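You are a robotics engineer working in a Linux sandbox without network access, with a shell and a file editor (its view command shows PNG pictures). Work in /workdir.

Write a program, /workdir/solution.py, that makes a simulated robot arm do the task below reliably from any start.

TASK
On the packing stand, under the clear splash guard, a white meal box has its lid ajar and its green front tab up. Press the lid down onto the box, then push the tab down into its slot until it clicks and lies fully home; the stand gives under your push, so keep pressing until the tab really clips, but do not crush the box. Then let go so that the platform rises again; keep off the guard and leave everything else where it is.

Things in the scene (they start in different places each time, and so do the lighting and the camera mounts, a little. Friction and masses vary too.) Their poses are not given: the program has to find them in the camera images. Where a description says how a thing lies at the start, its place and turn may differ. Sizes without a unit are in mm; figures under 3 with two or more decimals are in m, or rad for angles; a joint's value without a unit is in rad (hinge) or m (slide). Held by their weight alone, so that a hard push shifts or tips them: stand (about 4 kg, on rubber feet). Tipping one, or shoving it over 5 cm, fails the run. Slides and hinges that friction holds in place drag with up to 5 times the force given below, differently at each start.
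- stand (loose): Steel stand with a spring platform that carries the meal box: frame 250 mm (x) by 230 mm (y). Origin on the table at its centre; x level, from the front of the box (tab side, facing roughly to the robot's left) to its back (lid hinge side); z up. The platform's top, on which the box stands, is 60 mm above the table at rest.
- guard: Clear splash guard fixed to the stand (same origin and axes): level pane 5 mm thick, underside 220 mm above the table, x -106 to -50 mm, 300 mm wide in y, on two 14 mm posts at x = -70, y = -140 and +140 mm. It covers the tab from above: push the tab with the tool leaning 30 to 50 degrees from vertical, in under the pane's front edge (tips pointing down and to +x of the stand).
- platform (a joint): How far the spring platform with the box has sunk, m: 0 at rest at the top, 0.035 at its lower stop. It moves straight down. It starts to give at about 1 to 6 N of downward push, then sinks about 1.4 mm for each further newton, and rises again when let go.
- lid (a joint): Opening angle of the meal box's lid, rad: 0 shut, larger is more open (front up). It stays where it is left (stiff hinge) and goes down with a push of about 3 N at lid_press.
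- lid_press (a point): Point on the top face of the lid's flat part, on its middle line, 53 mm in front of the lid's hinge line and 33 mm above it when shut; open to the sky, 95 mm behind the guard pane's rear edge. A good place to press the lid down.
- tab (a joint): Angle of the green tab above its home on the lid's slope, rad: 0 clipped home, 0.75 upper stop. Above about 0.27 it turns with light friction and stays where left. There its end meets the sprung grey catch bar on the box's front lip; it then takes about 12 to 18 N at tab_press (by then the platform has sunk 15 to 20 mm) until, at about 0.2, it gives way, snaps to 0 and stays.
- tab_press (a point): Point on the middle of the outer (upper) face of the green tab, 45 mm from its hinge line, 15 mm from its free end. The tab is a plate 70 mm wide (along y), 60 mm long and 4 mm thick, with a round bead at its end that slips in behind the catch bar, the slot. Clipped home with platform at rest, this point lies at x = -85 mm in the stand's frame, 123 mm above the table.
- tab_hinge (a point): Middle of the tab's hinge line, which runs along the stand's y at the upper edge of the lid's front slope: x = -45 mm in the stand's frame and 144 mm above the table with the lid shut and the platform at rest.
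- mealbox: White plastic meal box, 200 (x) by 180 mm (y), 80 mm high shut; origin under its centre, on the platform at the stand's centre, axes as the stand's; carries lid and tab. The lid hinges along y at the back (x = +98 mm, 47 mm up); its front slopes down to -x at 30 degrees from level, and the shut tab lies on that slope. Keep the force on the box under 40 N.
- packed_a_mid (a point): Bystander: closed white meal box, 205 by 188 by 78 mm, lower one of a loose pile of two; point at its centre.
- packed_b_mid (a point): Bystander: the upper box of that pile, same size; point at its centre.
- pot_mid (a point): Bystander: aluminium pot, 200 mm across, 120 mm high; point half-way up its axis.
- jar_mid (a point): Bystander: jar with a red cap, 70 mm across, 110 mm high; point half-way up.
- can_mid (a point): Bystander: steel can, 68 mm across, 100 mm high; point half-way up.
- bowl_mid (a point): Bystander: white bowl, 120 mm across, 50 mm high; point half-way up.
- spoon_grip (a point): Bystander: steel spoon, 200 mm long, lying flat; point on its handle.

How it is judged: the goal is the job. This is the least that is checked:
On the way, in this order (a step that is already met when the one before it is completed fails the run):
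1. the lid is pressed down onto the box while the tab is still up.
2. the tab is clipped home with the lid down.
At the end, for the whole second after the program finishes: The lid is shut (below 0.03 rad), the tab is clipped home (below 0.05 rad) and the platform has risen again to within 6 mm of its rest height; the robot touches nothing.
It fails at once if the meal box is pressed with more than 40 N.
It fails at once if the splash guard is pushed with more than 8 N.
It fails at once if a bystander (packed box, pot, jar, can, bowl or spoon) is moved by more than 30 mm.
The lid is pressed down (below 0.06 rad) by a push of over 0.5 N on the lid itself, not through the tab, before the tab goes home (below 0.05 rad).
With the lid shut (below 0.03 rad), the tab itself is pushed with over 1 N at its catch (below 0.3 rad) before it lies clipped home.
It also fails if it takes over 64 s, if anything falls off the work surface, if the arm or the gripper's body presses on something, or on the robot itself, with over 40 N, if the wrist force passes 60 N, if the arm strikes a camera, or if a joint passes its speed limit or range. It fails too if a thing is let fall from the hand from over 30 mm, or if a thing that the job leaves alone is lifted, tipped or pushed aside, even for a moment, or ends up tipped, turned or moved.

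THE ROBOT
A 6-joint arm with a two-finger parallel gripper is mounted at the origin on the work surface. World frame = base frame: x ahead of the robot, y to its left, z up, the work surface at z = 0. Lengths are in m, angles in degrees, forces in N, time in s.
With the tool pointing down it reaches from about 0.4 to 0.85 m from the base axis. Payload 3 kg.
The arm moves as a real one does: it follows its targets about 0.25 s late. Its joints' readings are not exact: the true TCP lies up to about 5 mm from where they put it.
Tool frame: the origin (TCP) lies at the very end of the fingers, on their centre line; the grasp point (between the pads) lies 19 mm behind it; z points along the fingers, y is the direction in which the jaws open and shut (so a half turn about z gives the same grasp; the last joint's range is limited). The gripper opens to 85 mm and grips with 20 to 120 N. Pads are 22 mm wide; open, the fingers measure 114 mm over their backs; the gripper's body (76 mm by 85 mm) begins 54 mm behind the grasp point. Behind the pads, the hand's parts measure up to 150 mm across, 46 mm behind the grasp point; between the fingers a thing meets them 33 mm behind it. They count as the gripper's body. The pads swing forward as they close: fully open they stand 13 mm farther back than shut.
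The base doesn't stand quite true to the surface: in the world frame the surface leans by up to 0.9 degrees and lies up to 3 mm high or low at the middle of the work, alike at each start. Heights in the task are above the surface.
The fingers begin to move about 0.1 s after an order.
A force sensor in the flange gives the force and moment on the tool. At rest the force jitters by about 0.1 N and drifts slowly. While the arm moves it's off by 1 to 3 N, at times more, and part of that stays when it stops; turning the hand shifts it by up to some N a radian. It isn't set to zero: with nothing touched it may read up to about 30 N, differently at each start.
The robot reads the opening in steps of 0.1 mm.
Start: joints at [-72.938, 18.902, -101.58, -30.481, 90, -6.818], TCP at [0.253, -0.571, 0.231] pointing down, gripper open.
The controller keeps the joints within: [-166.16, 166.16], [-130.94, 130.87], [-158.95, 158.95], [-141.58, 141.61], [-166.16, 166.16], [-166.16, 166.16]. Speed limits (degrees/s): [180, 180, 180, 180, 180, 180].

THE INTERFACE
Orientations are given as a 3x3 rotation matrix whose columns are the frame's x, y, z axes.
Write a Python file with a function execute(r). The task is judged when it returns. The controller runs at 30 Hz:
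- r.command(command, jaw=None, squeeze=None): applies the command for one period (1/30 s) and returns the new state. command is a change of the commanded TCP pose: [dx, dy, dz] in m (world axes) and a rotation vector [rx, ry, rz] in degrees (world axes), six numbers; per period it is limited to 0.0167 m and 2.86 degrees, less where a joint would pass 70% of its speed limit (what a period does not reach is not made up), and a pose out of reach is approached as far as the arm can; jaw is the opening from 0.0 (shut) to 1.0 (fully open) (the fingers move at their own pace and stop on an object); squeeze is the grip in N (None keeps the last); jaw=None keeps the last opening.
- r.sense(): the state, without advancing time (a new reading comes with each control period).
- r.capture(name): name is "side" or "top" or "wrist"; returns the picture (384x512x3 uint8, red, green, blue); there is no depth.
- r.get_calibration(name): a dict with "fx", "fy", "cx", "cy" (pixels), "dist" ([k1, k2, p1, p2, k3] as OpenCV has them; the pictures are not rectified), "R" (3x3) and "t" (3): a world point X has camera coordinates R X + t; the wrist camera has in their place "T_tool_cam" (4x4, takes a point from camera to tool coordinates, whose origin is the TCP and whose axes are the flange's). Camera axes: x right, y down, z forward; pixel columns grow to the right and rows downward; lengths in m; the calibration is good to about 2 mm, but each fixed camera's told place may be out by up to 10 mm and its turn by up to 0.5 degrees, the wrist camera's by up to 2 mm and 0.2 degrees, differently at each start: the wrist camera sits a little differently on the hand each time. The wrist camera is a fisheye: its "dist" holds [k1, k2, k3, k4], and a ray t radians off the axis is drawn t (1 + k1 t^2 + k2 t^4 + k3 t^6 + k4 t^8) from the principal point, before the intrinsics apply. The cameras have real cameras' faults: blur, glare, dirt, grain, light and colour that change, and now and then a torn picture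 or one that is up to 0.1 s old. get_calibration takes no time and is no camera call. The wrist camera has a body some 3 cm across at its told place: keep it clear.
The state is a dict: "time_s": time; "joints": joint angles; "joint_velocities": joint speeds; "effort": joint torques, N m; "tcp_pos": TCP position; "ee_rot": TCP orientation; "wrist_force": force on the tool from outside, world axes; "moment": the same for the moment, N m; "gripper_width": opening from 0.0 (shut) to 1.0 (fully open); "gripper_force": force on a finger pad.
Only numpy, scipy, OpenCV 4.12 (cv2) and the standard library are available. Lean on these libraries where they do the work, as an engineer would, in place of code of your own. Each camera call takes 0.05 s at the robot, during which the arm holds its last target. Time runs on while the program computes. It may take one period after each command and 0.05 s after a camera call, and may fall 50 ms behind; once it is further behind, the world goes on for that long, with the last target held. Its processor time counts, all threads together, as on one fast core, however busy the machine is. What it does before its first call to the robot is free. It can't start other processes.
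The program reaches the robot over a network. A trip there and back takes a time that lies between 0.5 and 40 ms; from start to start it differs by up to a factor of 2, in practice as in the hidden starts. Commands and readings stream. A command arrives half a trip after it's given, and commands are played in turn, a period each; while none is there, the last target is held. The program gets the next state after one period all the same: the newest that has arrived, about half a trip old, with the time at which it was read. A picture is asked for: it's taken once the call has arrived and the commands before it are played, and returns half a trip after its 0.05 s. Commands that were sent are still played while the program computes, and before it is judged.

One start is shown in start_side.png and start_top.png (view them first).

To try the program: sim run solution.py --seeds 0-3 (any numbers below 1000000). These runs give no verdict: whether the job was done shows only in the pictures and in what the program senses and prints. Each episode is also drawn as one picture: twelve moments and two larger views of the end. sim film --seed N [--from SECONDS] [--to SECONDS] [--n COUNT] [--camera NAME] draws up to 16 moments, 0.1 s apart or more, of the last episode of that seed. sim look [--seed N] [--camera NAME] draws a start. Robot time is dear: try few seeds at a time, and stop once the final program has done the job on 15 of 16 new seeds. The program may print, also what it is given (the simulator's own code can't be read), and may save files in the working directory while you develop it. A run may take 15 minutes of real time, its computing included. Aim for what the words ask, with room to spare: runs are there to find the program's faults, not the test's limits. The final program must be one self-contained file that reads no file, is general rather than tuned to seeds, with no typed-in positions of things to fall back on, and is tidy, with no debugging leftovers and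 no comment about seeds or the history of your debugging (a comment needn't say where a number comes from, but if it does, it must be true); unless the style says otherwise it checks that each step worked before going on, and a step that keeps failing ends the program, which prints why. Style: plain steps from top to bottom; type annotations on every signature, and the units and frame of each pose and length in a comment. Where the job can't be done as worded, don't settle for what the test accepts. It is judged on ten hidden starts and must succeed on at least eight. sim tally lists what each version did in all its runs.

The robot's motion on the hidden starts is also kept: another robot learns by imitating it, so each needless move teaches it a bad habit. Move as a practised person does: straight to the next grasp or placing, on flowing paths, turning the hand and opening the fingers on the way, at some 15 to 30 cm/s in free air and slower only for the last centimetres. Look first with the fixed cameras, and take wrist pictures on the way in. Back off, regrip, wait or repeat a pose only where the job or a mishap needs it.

View /workdir/start_side.png

View /workdir/start_top.png

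```bash
cd /workdir; ls -la; sim --help; python3 -V; nproc
```

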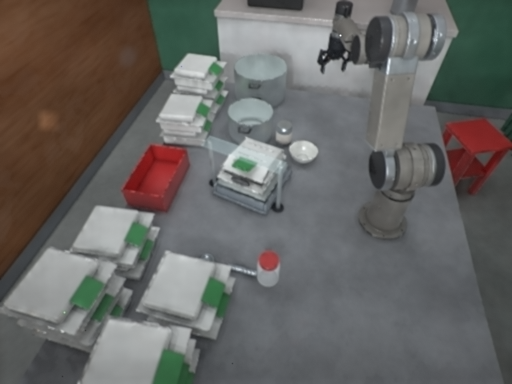

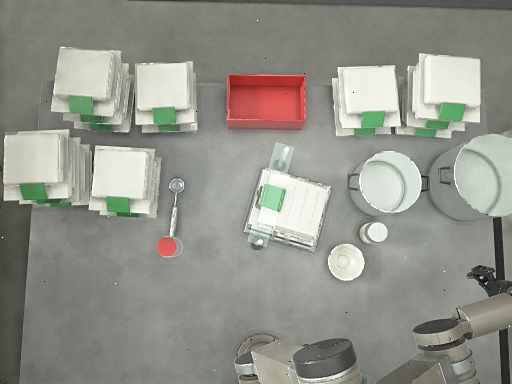

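```text
total 468
drwxr-xr-x  3 agent agent   4096 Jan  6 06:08 .
drwxr-xr-x 23 root  root    4096 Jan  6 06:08 ..
drwxr-xr-x  2 agent agent   4096 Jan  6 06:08 pics
-rw-r--r--  1 agent agent 207972 Jan  1  1970 start_side.png
-rw-r--r--  1 agent agent 256932 Jan  1  1970 start_top.png
usage: sim [-h] {run,look,film,tally} ...

positional arguments:
  {run,look,film,tally}

options:
  -h, --help            show this help message and exit
Python 3.13.15
4
```

```bash
cd /workdir; ls pics; sim run --help; sim look --help; sim film --help; for s in 1 2; do sim look --seed $s; done; sim look --seed 1 --camera wrist; ls pics; pip list 2>/dev/null
```

```text
usage: sim run [-h] [--seeds SEEDS] [--film] program

positional arguments:
  program

options:
  -h, --help     show this help message and exit
  --seeds SEEDS
  --film
usage: sim look [-h] [--seed SEED] [--camera CAMERA]

options:
  -h, --help       show this help message and exit
  --seed SEED
  --camera CAMERA
usage: sim film [-h] [--seed SEED] [--from START] [--to STOP] [--n N]
                [--camera CAMERA]

options:
  -h, --help       show this help message and exit
  --seed SEED
  --from START
  --to STOP
  --n N
  --camera CAMERA
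picture: /workdir/pics/look_1.png
picture: /workdir/pics/look_2.png
picture: /workdir/pics/look_3.png
look_1.png
look_2.png
look_3.png
```

View /workdir/pics/look_1.png

View /workdir/pics/look_2.png

View /workdir/pics/look_3.png

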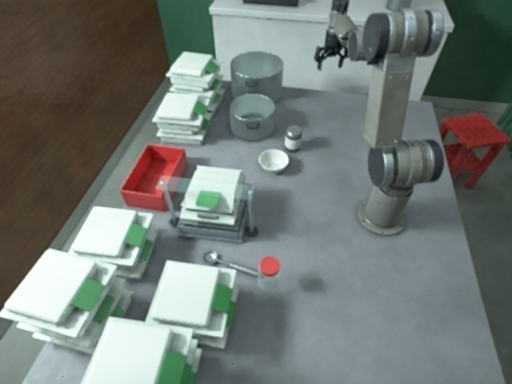

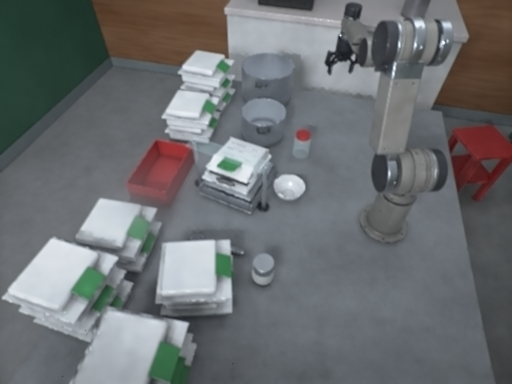

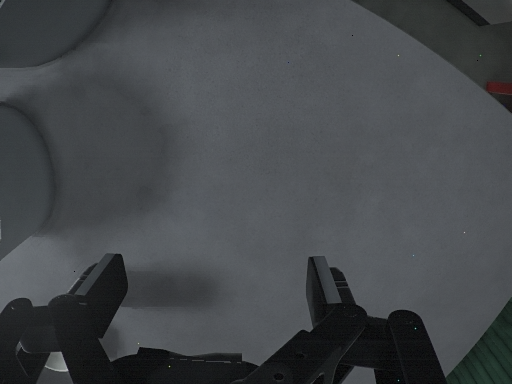

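```bash
cd /workdir; mkdir -p data; cat > grab.py <<'E'
import numpy as np, pickle, os, time
def execute(r):
    d={'s':r.sense()}
    for n in('top','side','wrist'):
        d[n]=[r.capture(n) for _ in range(3 if n!='wrist' else 1)]; d['c_'+n]=r.get_calibration(n)
    k=len(os.listdir('/workdir/data'))
    pickle.dump(d,open(f'/workdir/data/g_{time.time_ns()}_{os.getpid()}.pkl','wb'))
    np.set_printoptions(precision=4,suppress=True)
    print(d['s']);print(d['c_top'],d['c_side'],d['c_wrist'])
E
sim run grab.py --seeds 0-7 | head -120; ls data
```

```text
seed 0: ran (1.79 s)
  peaks (forces smoothed over 0.04 s; joint_speed as a share of its limit): {'wrist_N': 0.02, 'joint_speed': 0.0}
  printed:
    {'time_s': 0.0, 'joints': array([ -72.9315,   18.9288, -101.5986,  -30.4619,   90.0003,   -6.8223]), 'joint_velocities': array([ 0.0378, -0.0085, -0.0567, -0.0081, -0.0477,  0.0004]), 'effort': array([ -0.2624, -49.3595,  23.0643,  -5.6675,  -0.0098,   0.0099]), 'tcp_pos': array([ 0.253 , -0.5713,  0.2308]), 'ee_rot': array([[ 0.405 , -0.9143, -0.0003],
           [-0.9143, -0.405 ,  0.0011],
           [-0.0011, -0.0001, -1.    ]]), 'wrist_force': array([  7.3676,  13.9264, -23.3117]), 'moment': array([ 0.4466, -0.026 ,  0.1265]), 'gripper_force': 0.0, 'gripper_width': 1.0001170960187353}
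    {'fx': 377.36, 'fy': 377.36, 'cx': 244.45999999999998, 'cy': 210.61999999999998, 'dist': array([-0.0166,  0.    ,  0.    ,  0.    ,  0.    ]), 'R': array([[ 0.0083, -1.    , -0.002 ],
           [-0.9955, -0.008 , -0.0944],
           [ 0.0943,  0.0028, -0.9955]]), 't': array([0.0771, 0.4776, 1.239 ])} {'fx': 338.62399999999997, 'fy': 338.62399999999997, 'cx': 255.5, 'cy': 191.5, 'dist': array([-0.05,  0.06,  0.  ,  0.  ,  0.  ]), 'R': array([[-0.9731, -0.2301, -0.0078],
           [-0.1697,  0.7398, -0.6511],
           [ 0.1556, -0.6323, -0.7589]]), 't': array([0.4722, 0.0988, 1.2316])} {'fx': 335.44000000000005, 'fy': 335.20000000000005, 'cx': 255.5, 'cy': 191.5, 'dist': array([-0.012,  0.   ,  0.   ,  0.   ]), 'T_tool_cam': array([[-0.    , -0.948 , -0.3183,  0.0823],
           [ 1.    , -0.0001,  0.0004,  0.0182],
           [-0.0004, -0.3183,  0.948 , -0.1422],
           [ 0.    ,  0.    ,  0.    ,  1.    ]])}
seed 1: ran (1.81 s)
  peaks (forces smoothed over 0.04 s; joint_speed as a share of its limit): {'wrist_N': 0.02, 'joint_speed': 0.0}
  printed:
    {'time_s': 0.0, 'joints': array([ -72.9296,   18.9305, -101.6012,  -30.4638,   90.0008,   -6.8172]), 'joint_velocities': array([-0.0012,  0.019 , -0.0484,  0.0131,  0.0609,  0.0497]), 'effort': array([ -0.257 , -49.3921,  23.0766,  -5.6638,   0.0177,   0.0231]), 'tcp_pos': array([ 0.253 , -0.5712,  0.2307]), 'ee_rot': array([[ 0.4049, -0.9143, -0.0003],
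           [-0.9143, -0.4049,  0.0011],
           [-0.0012, -0.0002, -1.    ]]), 'wrist_force': array([  2.0092, -13.4434,  -6.0158]), 'moment': array([0.0413, 0.0098, 0.0058]), 'gripper_force': 0.0, 'gripper_width': 1.0001170960187353}
    {'fx': 377.36, 'fy': 377.36, 'cx': 244.45999999999998, 'cy': 210.61999999999998, 'dist': array([-0.0166,  0.    ,  0.    ,  0.    ,  0.    ]), 'R': array([[ 0.0143, -0.9997,  0.0217],
           [-0.9951, -0.0163, -0.0976],
           [ 0.0979, -0.0202, -0.995 ]]), 't': array([0.0673, 0.4751, 1.2186])} {'fx': 338.62399999999997, 'fy': 338.62399999999997, 'cx': 255.5, 'cy': 191.5, 'dist': array([-0.05,  0.06,  0.  ,  0.  ,  0.  ]), 'R': array([[-0.9818, -0.19  , -0.0075],
           [-0.139 ,  0.7438, -0.6538],
           [ 0.1298, -0.6408, -0.7567]]), 't': array([0.4574, 0.0916, 1.2368])} {'fx': 335.44000000000005, 'fy': 335.20000000000005, 'cx': 255.5, 'cy': 191.5, 'dist': array([-0.012,  0.   ,  0.   ,  0.   ]), 'T_tool_cam': array([[-0.    , -0.948 , -0.3183,  0.0823],
           [ 1.    , -0.0001,  0.0004,  0.0182],
           [-0.0004, -0.3183,  0.948 , -0.1422],
           [ 0.    ,  0.    ,  0.    ,  1.    ]])}
seed 2: ran (1.77 s)
  peaks (forces smoothed over 0.04 s; joint_speed as a share of its limit): {'wrist_N': 0.02, 'joint_speed': 0.0}
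  printed:
    {'time_s': 0.0, 'joints': array([ -72.927 ,   18.9306, -101.6   ,  -30.4621,   89.9987,   -6.8157]), 'joint_velocities': array([-0.0082, -0.0162,  0.0356,  0.0358,  0.0335, -0.041 ]), 'effort': array([ -0.2623, -49.414 ,  23.0633,  -5.668 ,  -0.0076,  -0.0179]), 'tcp_pos': array([ 0.253 , -0.5712,  0.2307]), 'ee_rot': array([[ 0.405 , -0.9143, -0.0004],
           [-0.9143, -0.405 ,  0.0011],
           [-0.0012, -0.0001, -1.    ]]), 'wrist_force': array([ -0.553 ,  -4.9855, -20.0499]), 'moment': array([ 0.138 , -0.2946,  0.0708]), 'gripper_force': 0.0, 'gripper_width': 1.0001170960187353}
    {'fx': 377.36, 'fy': 377.36, 'cx': 244.45999999999998, 'cy': 210.61999999999998, 'dist': array([-0.0166,  0.    ,  0.    ,  0.    ,  0.    ]), 'R': array([[ 0.002 , -0.9995, -0.0329],
           [-0.9957,  0.001 , -0.0926],
           [ 0.0925,  0.0329, -0.9952]]), 't': array([0.1098, 0.4691, 1.222 ])} {'fx': 338.62399999999997, 'fy': 338.62399999999997, 'cx': 255.5, 'cy': 191.5, 'dist': array([-0.05,  0.06,  0.  ,  0.  ,  0.  ]), 'R': array([[-0.9699, -0.2436, -0.0001],
           [-0.184 ,  0.7328, -0.6551],
           [ 0.1597, -0.6353, -0.7556]]), 't': array([0.4796, 0.1088, 1.2396])} {'fx': 335.44000000000005, 'fy': 335.20000000000005, 'cx': 255.5, 'cy': 191.5, 'dist': array([-0.012,  0.   ,  0.   ,  0.   ]), 'T_tool_cam': array([[-0.    , -0.948 , -0.3183,  0.0823],
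           [ 1.    , -0.0001,  0.0004,  0.0182],
           [-0.0004, -0.3183,  0.948 , -0.1422],
           [ 0.    ,  0.    ,  0.    ,  1.    ]])}
seed 3: ran (1.92 s, 0.08 s of it while the program computed)
  peaks (forces smoothed over 0.04 s; joint_speed as a share of its limit): {'wrist_N': 0.02, 'joint_speed': 0.0}
  printed:
    {'time_s': 0.0, 'joints': array([ -72.9289,   18.9302, -101.6019,  -30.4623,   90.0033,   -6.8182]), 'joint_velocities': array([-0.0175,  0.0372,  0.0059,  0.047 , -0.0118, -0.0278]), 'effort': array([ -0.2831, -49.4508,  23.0577,  -5.6401,   0.0042,  -0.0036]), 'tcp_pos': array([ 0.253 , -0.5712,  0.2307]), 'ee_rot': array([[ 0.405 , -0.9143, -0.0003],
           [-0.9143, -0.405 ,  0.0012],
           [-0.0012, -0.0002, -1.    ]]), 'wrist_force': array([6.6241, 0.0969, 0.8599]), 'moment': array([-0.0129, -0.0847,  0.0596]), 'gripper_force': 0.0, 'gripper_width': 1.0001170960187353}
    {'fx': 377.36, 'fy': 377.36, 'cx': 244.45999999999998, 'cy': 210.61999999999998, 'dist': array([-0.0166,  0.    ,  0.    ,  0.    ,  0.    ]), 'R': array([[ 0.0151, -0.9999, -0.0041],
           [-0.9984, -0.0149, -0.0543],
           [ 0.0542,  0.0049, -0.9985]]), 't': array([0.0653, 0.4527, 1.2724])} {'fx': 338.62399999999997, 'fy': 338.62399999999997, 'cx': 255.5, 'cy': 191.5, 'dist': array([-0.05,  0.06,  0.  ,  0.  ,  0.  ]), 'R': array([[-0.9775, -0.2107,  0.    ],
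           [-0.1611,  0.7471, -0.6449],
           [ 0.1359, -0.6304, -0.7643]]), 't': array([0.4698, 0.0729, 1.2437])} {'fx': 335.44000000000005, 'fy': 335.20000000000005, 'cx': 255.5, 'cy': 191.5, 'dist': array([-0.012,  0.   ,  0.   ,  0.   ]), 'T_tool_cam': array([[-0.    , -0.948 , -0.3183,  0.0823],
           [ 1.    , -0.0001,  0.0004,  0.0182],
           [-0.0004, -0.3183,  0.948 , -0.1422],
           [ 0.    ,  0.    ,  0.    ,  1.    ]])}
seed 4: ran (1.82 s)
  peaks (forces smoothed over 0.04 s; joint_speed as a share of its limit): {'wrist_N': 0.02, 'joint_speed': 0.0}
  printed:
    {'time_s': 0.0, 'joints': array([ -72.9291,   18.9306, -101.6005,  -30.4608,   90.0012,   -6.8184]), 'joint_velocities': array([ 0.0034,  0.0224, -0.0163, -0.0098, -0.0267,  0.0139]), 'effort': array([ -0.2666, -49.4333,  23.0576,  -5.6581,  -0.0298,  -0.0136]), 'tcp_pos': array([ 0.253 , -0.5712,  0.2307]), 'ee_rot': array([[ 0.405 , -0.9143, -0.0003],
           [-0.9143, -0.405 ,  0.0012],
           [-0.0012, -0.0002, -1.    ]]), 'wrist_force': array([-16.626 ,  -1.5029,  -4.9645]), 'moment': array([-0.0721,  0.4557,  0.118 ]), 'gripper_force': 0.0, 'gripper_width': 1.0001170960187353}
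    {'fx': 377.36, 'fy': 377.36, 'cx': 244.45999999999998, 'cy': 210.61999999999998, 'dist': array([-0.0166,  0.    ,  0.    ,  0.    ,  0.    ]), 'R': array([[-0.0299, -0.9995, -0.0046],
           [-0.9952,  0.0302, -0.0931],
           [ 0.0932,  0.0018, -0.9956]]), 't': array([0.0868, 0.485 , 1.2394])} {'fx': 338.62399999999997, 'fy': 338.62399999999997, 'cx': 255.5, 'cy': 191.5, 'dist': array([-0.05,  0.06,  0.  ,  0.  ,  0.  ]), 'R': array([[-0.969 , -0.2466, -0.0154],
           [-0.1768,  0.7355, -0.654 ],
           [ 0.1726, -0.631 , -0.7563]]), 't': array([0.487 , 0.0971, 1.2246])} {'fx': 335.44000000000005, 'fy': 335.20000000000005, 'cx': 255.5, 'cy': 191.5, 'dist': array([-0.012,  0.   ,  0.   ,  0.   ]), 'T_tool_cam': array([[-0.    , -0.948 , -0.3183,  0.0823],
           [ 1.    , -0.0001,  0.0004,  0.0182],
           [-0.0004, -0.3183,  0.948 , -0.1422],
           [ 0.    ,  0.    ,  0.    ,  1.    ]])}
seed 5: ran (1.78 s)
  peaks (forces smoothed over 0.04 s; joint_speed as a share of its limit): {'wrist_N': 0.02, 'joint_speed': 0.0}
  printed:
    {'time_s': 0.0, 'joints': array([ -72.9287,   18.9286, -101.601 ,  -30.4652,   90.0015,   -6.8208]), 'joint_velocities': array([ 0.0249,  0.0686, -0.0277, -0.0349,  0.0167, -0.0004]), 'effort': array([ -0.2642, -49.4789,  23.0327,  -5.6467,  -0.0365,   0.0115]), 'tcp_pos': array([ 0.253 , -0.5712,  0.2308]), 'ee_rot': array([[ 0.405 , -0.9143, -0.0003],
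           [-0.9143, -0.405 ,  0.0011],
           [-0.0011, -0.0002, -1.    ]]), 'wrist_force': array([  3.0894, -16.3447,  -3.2311]), 'moment': array([-1.1285, -0.1264, -0.4492]), 'gripper_force': 0.0, 'gripper_width': 1.0001170960187353}
    {'fx': 377.36, 'fy': 377.36, 'cx': 244.45999999999998, 'cy': 210.61999999999998, 'dist': array([-0.0166,  0.    ,  0.    ,  0.    ,  0.    ]), 'R': array([[-0.0096, -0.9999,  0.0047],
           [-0.9963,  0.0092, -0.0855],
           [ 0.0854, -0.0055, -0.9963]]), 't': array([0.0747, 0.4662, 1.2534])} {'fx': 338.62399999999997, 'fy': 338.62399999999997, 'cx': 255.5, 'cy': 191.5, 'dist': array([-0.05,  0.06,  0.  ,  0.  ,  0.  ]), 'R': array([[-0.9807, -0.1943, -0.0216],
           [-0.1357,  0.756 , -0.6403],
           [ 0.1407, -0.625 , -0.7678]]), 't': array([0.4627, 0.0793, 1.2487])} {'fx': 335.44000000000005, 'fy': 335.20000000000005, 'cx': 255.5, 'cy': 191.5, 'dist': array([-0.012,  0.   ,  0.   ,  0.   ]), 'T_tool_cam': array([[-0.    , -0.948 , -0.3183,  0.0823],
           [ 1.    , -0.0001,  0.0004,  0.0182],
           [-0.0004, -0.3183,  0.948 , -0.1422],
           [ 0.    ,  0.    ,  0.    ,  1.    ]])}
seed 6: ran (1.87 s)
  peaks (forces smoothed over 0.04 s; joint_speed as a share of its limit): {'wrist_N': 0.02, 'joint_speed': 0.0}
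  printed:
    {'time_s': 0.0, 'joints': array([ -72.9317,   18.9283, -101.6011,  -30.4631,   89.9981,   -6.8161]), 'joint_velocities': array([-0.0209,  0.0577,  0.0039, -0.0142, -0.0187,  0.0181]), 'effort': array([ -0.2744, -49.4359,  23.0617,  -5.6348,   0.0162,   0.0111]), 'tcp_pos': array([ 0.253 , -0.5712,  0.2308]), 'ee_rot': array([[ 0.4049, -0.9144, -0.0004],
           [-0.9144, -0.4049,  0.0011],
           [-0.0012, -0.0001, -1.    ]]), 'wrist_force': array([-7.1728, 18.6069,  2.0519]), 'moment': array([ 0.5707,  0.2768, -0.5786]), 'gripper_force': 0.0, 'gripper_width': 1.0001170960187353}
    {'fx': 377.36, 'fy': 377.36, 'cx': 244.45999999999998, 'cy': 210.61999999999998, 'dist': array([-0.0166,  0.    ,  0.    ,  0.    ,  0.    ]), 'R': array([[ 0.0199, -0.9997,  0.014 ],
           [-0.9933, -0.0214, -0.1134],
           [ 0.1137, -0.0117, -0.9934]]), 't': array([0.0587, 0.4906, 1.2109])} {'fx': 338.62399999999997, 'fy': 338.62399999999997, 'cx': 255.5, 'cy': 191.5, 'dist': array([-0.05,  0.06,  0.  ,  0.  ,  0.  ]), 'R': array([[-0.9739, -0.2267, -0.0142],
           [-0.1624,  0.7388, -0.6541],
           [ 0.1588, -0.6347, -0.7563]]), 't': array([0.4821, 0.0735, 1.2396])} {'fx': 335.44000000000005, 'fy': 335.20000000000005, 'cx': 255.5, 'cy': 191.5, 'dist': array([-0.012,  0.   ,  0.   ,  0.   ]), 'T_tool_cam': array([[-0.    , -0.948 , -0.3183,  0.0823],
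           [ 1.    , -0.0001,  0.0004,  0.0182],
           [-0.0004, -0.3183,  0.948 , -0.1422],
           [ 0.    ,  0.    ,  0.    ,  1.    ]])}
seed 7: ran (1.88 s)
  peaks (forces smoothed over 0.04 s; joint_speed as a share of its limit): {'wrist_N': 0.02, 'joint_speed': 0.0}
  printed:
    {'time_s': 0.0, 'joints': array([ -72.931 ,   18.9307, -101.6015,  -30.4659,   90.0012,   -6.8201]), 'joint_velocities': array([-0.0129,  0.0112,  0.0027,  0.0205,  0.0461, -0.0322]), 'effort': array([ -0.2673, -49.4079,  23.0415,  -5.6111,  -0.0266,  -0.0346]), 'tcp_pos': array([ 0.253 , -0.5712,  0.2307]), 'ee_rot': array([[ 0.405 , -0.9143, -0.0003],
           [-0.9143, -0.405 ,  0.0011],
           [-0.0011, -0.0002, -1.    ]]), 'wrist_force': array([  3.9252, -13.0539,   1.4176]), 'moment': array([-0.2984, -0.11  , -0.1443]), 'gripper_force': 0.0, 'gripper_width': 1.0001170960187353}
    {'fx': 377.36, 'fy': 377.36, 'cx': 244.45999999999998, 'cy': 210.61999999999998, 'dist': array([-0.0166,  0.    ,  0.    ,  0.    ,  0.    ]), 'R': array([[ 0.0317, -0.9994, -0.0144],
           [-0.993 , -0.0299, -0.1143],
           [ 0.1138,  0.018 , -0.9933]]), 't': array([0.0843, 0.4811, 1.2186])} {'fx': 338.62399999999997, 'fy': 338.62399999999997, 'cx': 255.5, 'cy': 191.5, 'dist': array([-0.05,  0.06,  0.  ,  0.  ,  0.  ]), 'R': array([[-0.9762, -0.2153, -0.0264],
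           [-0.1487,  0.7527, -0.6413],
           [ 0.158 , -0.6221, -0.7668]]), 't': array([0.4706, 0.0716, 1.2266])} {'fx': 335.44000000000005, 'fy': 335.20000000000005, 'cx': 255.5, 'cy': 191.5, 'dist': array([-0.012,  0.   ,  0.   ,  0.   ]), 'T_tool_cam': array([[-0.    , -0.948 , -0.3183,  0.0823],
           [ 1.    , -0.0001,  0.0004,  0.0182],
           [-0.0004, -0.3183,  0.948 , -0.1422],
           [ 0.    ,  0.    ,  0.    ,  1.    ]])}
8 run
g_1799215777475369569_1069.pkl
g_1799215779289998976_1073.pkl
g_1799215784064408303_1072.pkl
g_1799215785481998269_1065.pkl
g_1799215792468768132_2381.pkl
g_1799215792539825409_2201.pkl
g_1799215795779692337_2762.pkl
g_1799215797133319864_2767.pkl
```

```bash
cd /workdir; cat > v.py <<'E'
import pickle,glob,cv2,numpy as np
D=[pickle.load(open(f,'rb')) for f in sorted(glob.glob('data/g_*'))]
for cam,(x0,y0,w,h) in dict(top=(190,125,170,170),side=(150,105,170,170)).items():
    T=[cv2.resize(d[cam][0][y0:y0+h,x0:x0+w,::-1],None,fx=2.8,fy=2.8,interpolation=cv2.INTER_CUBIC) for d in D]
    cv2.imwrite(f'pics/m_{cam}.png',np.vstack([np.hstack(T[:4]),np.hstack(T[4:])]))
E
python3 v.py
```

View /workdir/pics/m_top.png

View /workdir/pics/m_side.png

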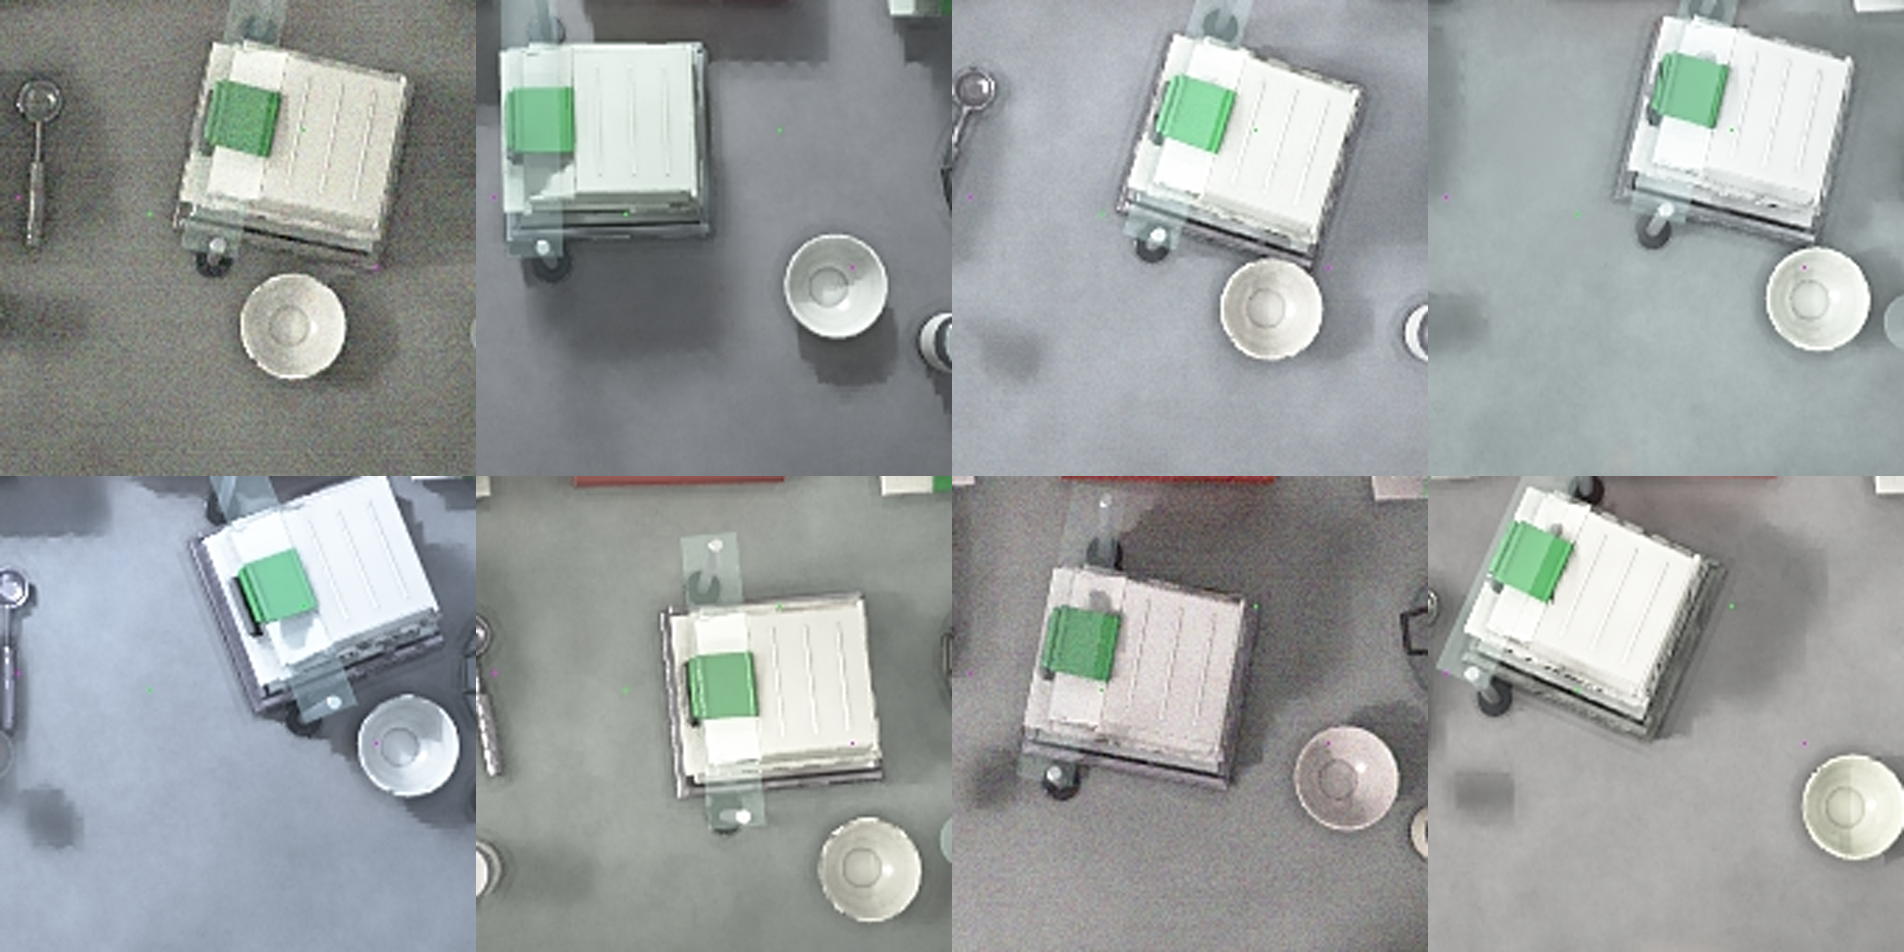

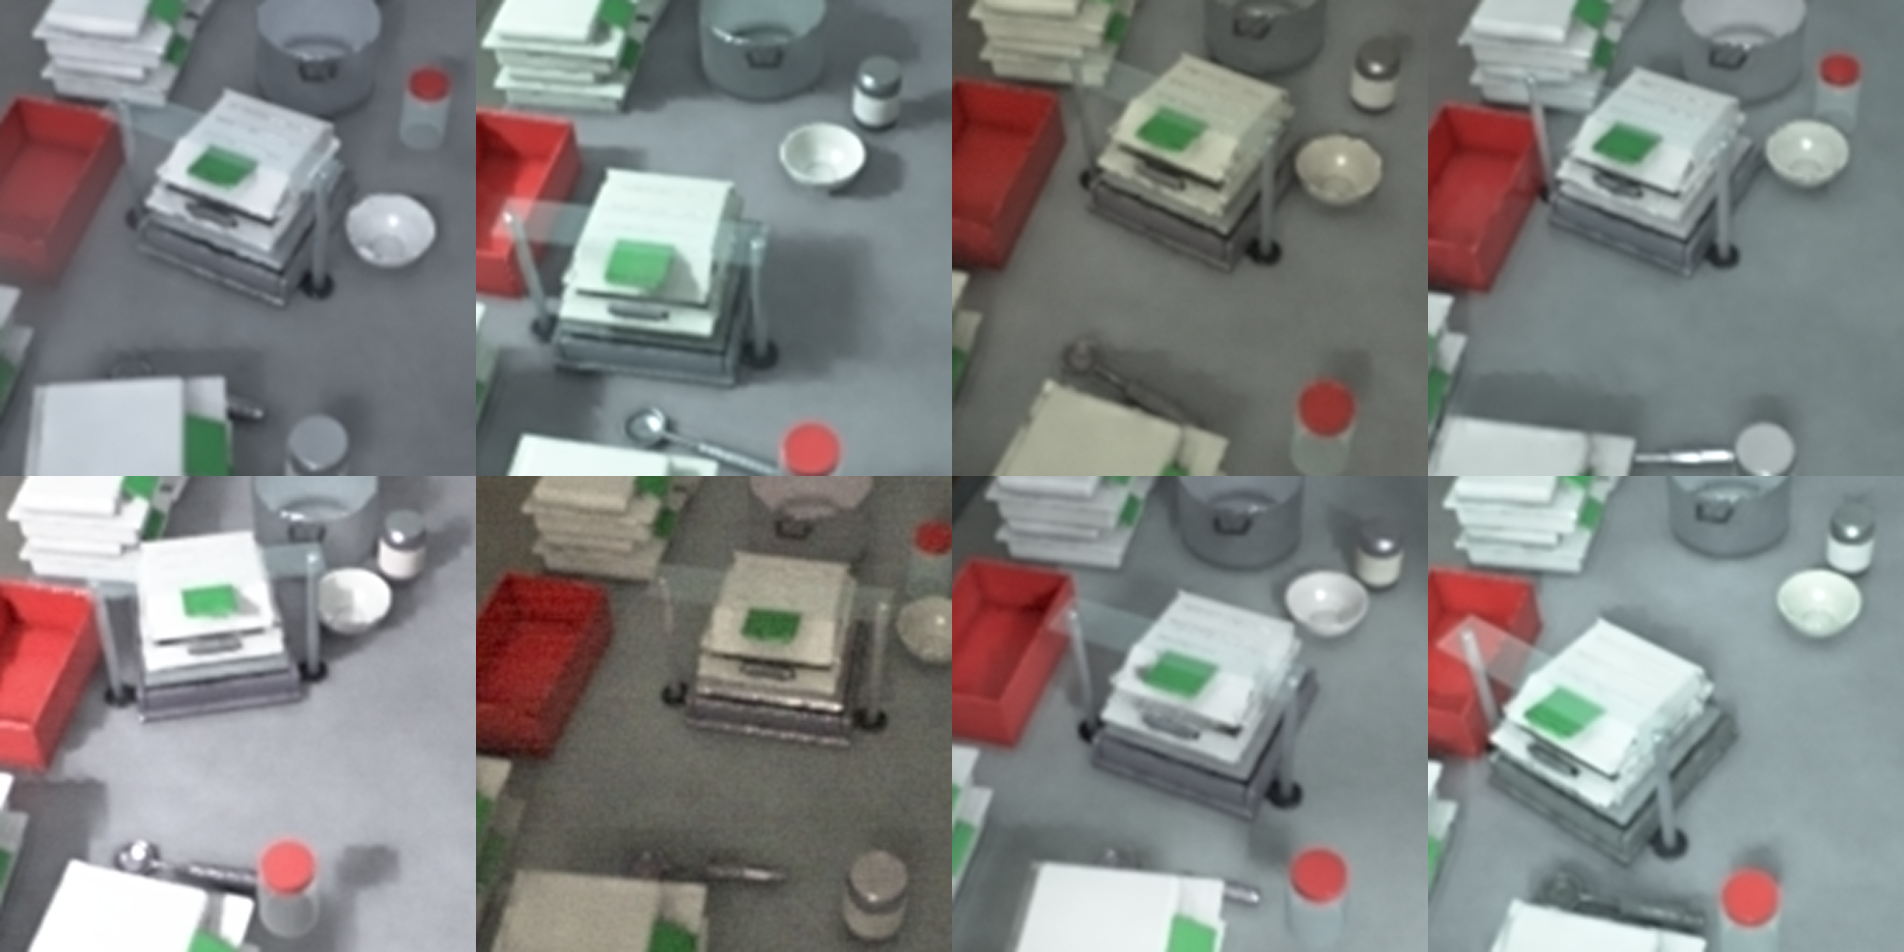

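```bash
cd /workdir; cat > v2.py <<'E'
import pickle,glob,cv2,numpy as np
D=[pickle.load(open(f,'rb')) for f in sorted(glob.glob('data/g_*'))]
def g(im):
    f=cv2.medianBlur(im,3).astype(np.float32)
    return (f[...,1]-np.maximum(f[...,0],f[...,2]))/(f[...,1]+10)
for cam in('top','side'):
    T=[np.clip(g(d[cam][0])*600,0,255).astype(np.uint8) for d in D]
    cv2.imwrite(f'pics/m_{cam}.png',np.vstack([np.hstack(T[:4]),np.hstack(T[4:])]))
T=[d['top'][0][...,::-1] for d in D]
cv2.imwrite(f'pics/m_full.png',np.vstack([np.hstack(T[:4]),np.hstack(T[4:])]))
E
python3 v2.py
```

View /workdir/pics/m_top.png

View /workdir/pics/m_full.png

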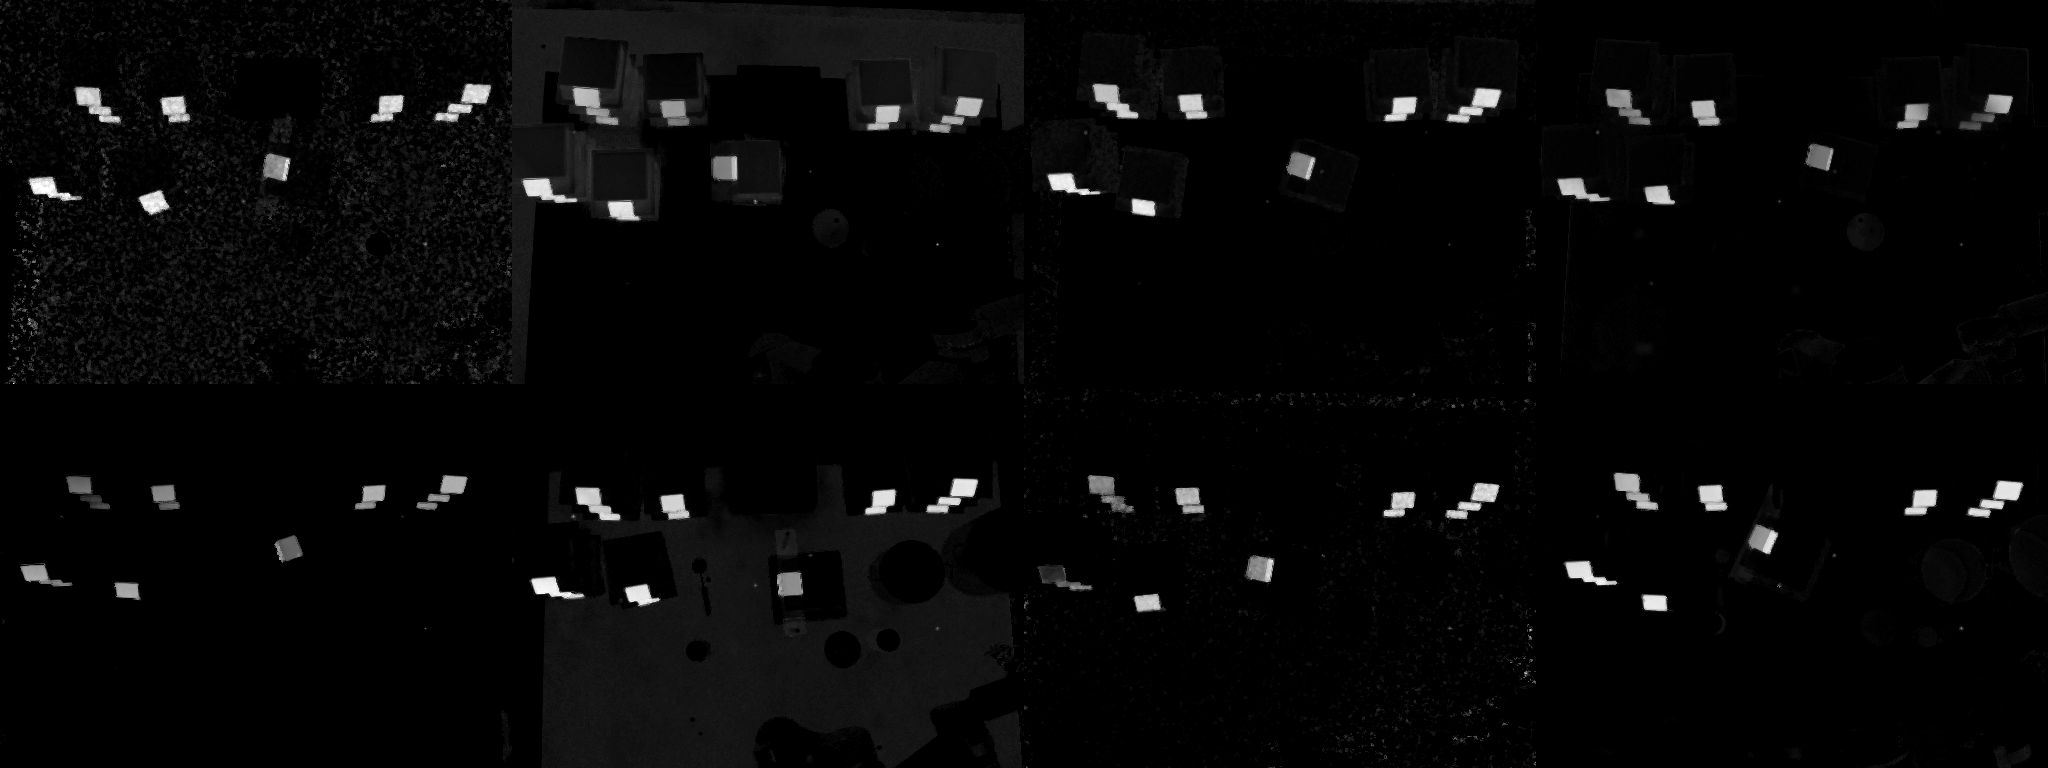

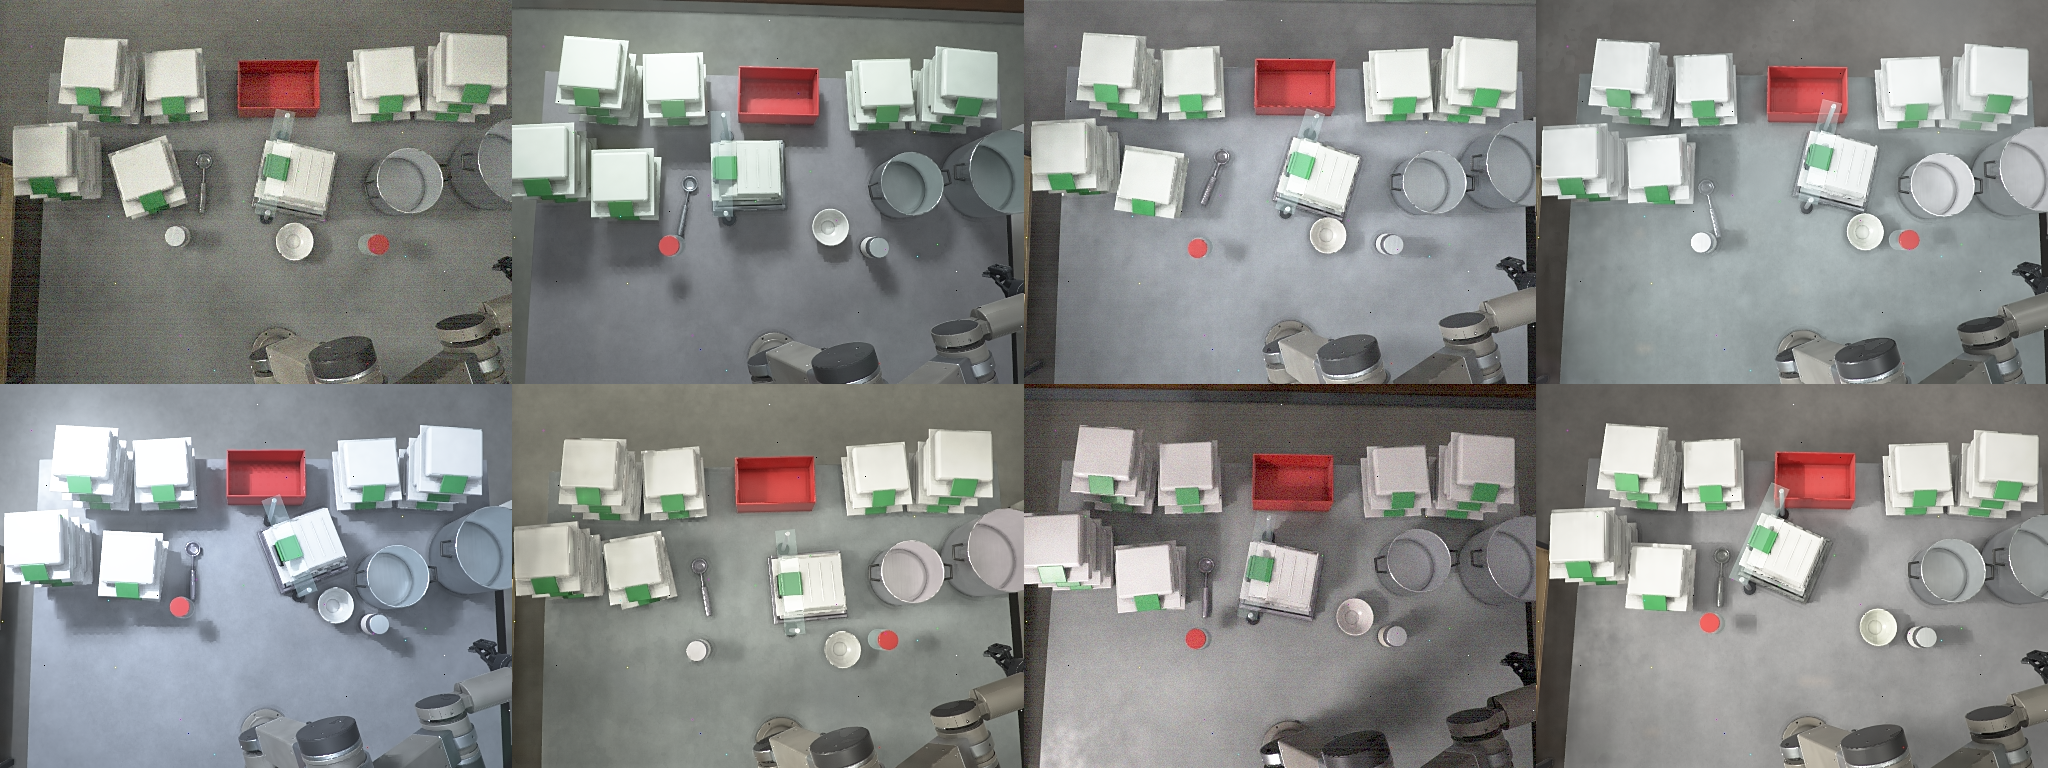

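```bash
cd /workdir; cat > core.py <<'E'
from __future__ import annotations
from dataclasses import dataclass
from typing import Any, Callable
import cv2
import numpy as np
from scipy.interpolate import CubicSpline, PchipInterpolator
from scipy.optimize import least_squares
from scipy.spatial.transform import Rotation
Array=np.ndarray
DT=1/30
def greenness(image):
    rgb=cv2.medianBlur(image,3).astype(np.float32)
    grey=np.median(rgb[::8,::8].reshape(-1,3),axis=0)
    rgb*=grey.mean()/grey
    return (rgb[...,1]-np.maximum(rgb[...,0],rgb[...,2]))/(rgb[...,1]+10)
def project(c,P):
    return cv2.projectPoints(P,cv2.Rodrigues(c['R'])[0],c['t'],K(c),c['dist'])[0][:,0]
def K(c): return np.array([[c['fx'],0,c['cx']],[0,c['fy'],c['cy']],[0,0,1]])
def backp(c,px,z):
    n=cv2.undistortPoints(px.reshape(-1,1,2).astype(float),K(c),c['dist'])[:,0]
    d=np.c_[n,np.ones(len(n))]@c['R'];o=-c['R'].T@c['t']
    return o+d*((z-o[2])/d[:,2:])
def Rz(a): return Rotation.from_euler('z',a).as_matrix()
def cands(im,c):
    m=(greenness(im)>0.11).astype(np.uint8)
    m=cv2.morphologyEx(m,cv2.MORPH_OPEN,np.ones((3,3),np.uint8))
    gray=cv2.cvtColor(im,cv2.COLOR_RGB2GRAY).astype(float)
    out=[]
    for k in cv2.findContours(m,cv2.RETR_EXTERNAL,cv2.CHAIN_APPROX_NONE)[0]:
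        if cv2.contourArea(k)<150: continue
        P=backp(c,k,0.17)
        (x,y),(w,h),a=cv2.minAreaRect((P[:,:2]*1000).astype(np.float32))
        yaw=np.radians((a+45)%90-45-90)
        R=Rz(yaw); L=P@R
        size=np.ptp(L,axis=0)[:2]
        o=np.array([x/1000,y/1000,0])+R@[0.066,0,0]
        g=np.array([[x,y,0.15] for x in np.linspace(-.015,.065,5) for y in np.linspace(-.055,.055,5)])
        e=np.array([[x,y,0.06] for x in np.linspace(-.02,.1,7) for y in (-.14,.14)]+[[.145,y,.06] for y in np.linspace(-.1,.1,7)])
        def s(g):
            p=np.round(project(c,g@R.T+o)).astype(int)
            return gray[np.clip(p[:,1],0,383),np.clip(p[:,0],0,511)]
        out.append((np.percentile(s(g),15)/np.percentile(s(e),80),o,yaw,size))
    return sorted(out,key=lambda t:-t[0])
E
cat > v3.py <<'E'
import pickle,glob
from core import *
np.set_printoptions(precision=3,suppress=True)
for f in sorted(glob.glob('data/g_*')):
    d=pickle.load(open(f,'rb'))
    for im in d['top']:
        C=cands(im,d['c_top'])
        print(round(C[0][0],2),C[0][1],round(np.degrees(C[0][2]),1),C[0][3],'|',[round(float(c[0]),2) for c in C[1:4]],C[1][3])
    print()
E
python3 v3.py
```

```text
1.68 [ 0.571 -0.052  0.   ] -102.1 [0.071 0.07 ] | [0.72, 0.67, 0.6] [0.078 0.062]
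1.7 [ 0.569 -0.052  0.   ] -104.0 [0.072 0.069] | [0.71, 0.62, 0.48] [0.074 0.065]
1.62 [ 0.569 -0.051  0.   ] -104.3 [0.073 0.069] | [0.71, 0.66, 0.54] [0.083 0.079]

1.68 [0.585 0.105 0.   ] -88.9 [0.07  0.071] | [0.58, 0.56, 0.49] [0.091 0.058]
1.67 [0.585 0.105 0.   ] -88.9 [0.07  0.071] | [0.59, 0.59, 0.49] [0.08  0.077]
1.68 [0.585 0.105 0.   ] -88.9 [0.07  0.071] | [0.58, 0.56, 0.48] [0.091 0.058]

1.42 [ 0.563 -0.085  0.   ] -107.8 [0.075 0.071] | [0.82, 0.71, 0.62] [0.073 0.048]
1.41 [ 0.562 -0.086  0.   ] -107.6 [0.074 0.071] | [0.85, 0.73, 0.61] [0.075 0.047]
1.41 [ 0.562 -0.085  0.   ] -107.8 [0.074 0.071] | [0.78, 0.72, 0.62] [0.07  0.048]

1.45 [ 0.612 -0.098  0.   ] -103.9 [0.072 0.068] | [0.71, 0.71, 0.64] [0.083 0.058]
1.45 [ 0.611 -0.098  0.   ] -104.0 [0.072 0.068] | [0.75, 0.71, 0.64] [0.086 0.058]
1.45 [ 0.611 -0.098  0.   ] -104.0 [0.072 0.068] | [0.72, 0.7, 0.64] [0.085 0.058]

2.13 [ 0.613 -0.124  0.   ] -71.8 [0.073 0.069] | [0.59, 0.59, 0.56] [0.076 0.051]
2.11 [ 0.613 -0.124  0.   ] -71.8 [0.073 0.069] | [0.59, 0.59, 0.56] [0.076 0.051]
2.13 [ 0.613 -0.124  0.   ] -71.8 [0.073 0.069] | [0.6, 0.59, 0.56] [0.074 0.158]

1.56 [ 0.506 -0.092  0.   ] -88.1 [0.073 0.067] | [0.79, 0.73, 0.58] [0.08  0.076]
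1.5 [ 0.506 -0.092  0.   ] -87.9 [0.073 0.067] | [0.79, 0.69, 0.54] [0.094 0.062]
1.59 [ 0.506 -0.092  0.   ] -88.1 [0.073 0.067] | [0.79, 0.73, 0.57] [0.082 0.077]

1.5 [0.541 0.033 0.   ] -98.6 [0.075 0.072] | [0.61, 0.59, 0.59] [0.074 0.047]
1.49 [0.541 0.032 0.   ] -97.6 [0.074 0.071] | [0.66, 0.62, 0.61] [0.081 0.081]
1.32 [0.54  0.033 0.   ] -99.4 [0.074 0.071] | [0.7, 0.66, 0.62] [0.08  0.082]

1.46 [0.606 0.094 0.   ] -110.0 [0.075 0.073] | [0.63, 0.61, 0.59] [0.08 0.19]
1.46 [0.606 0.094 0.   ] -110.0 [0.075 0.073] | [0.63, 0.62, 0.59] [0.073 0.044]
1.43 [0.606 0.094 0.   ] -110.0 [0.075 0.073] | [0.64, 0.62, 0.59] [0.08 0.19]
```

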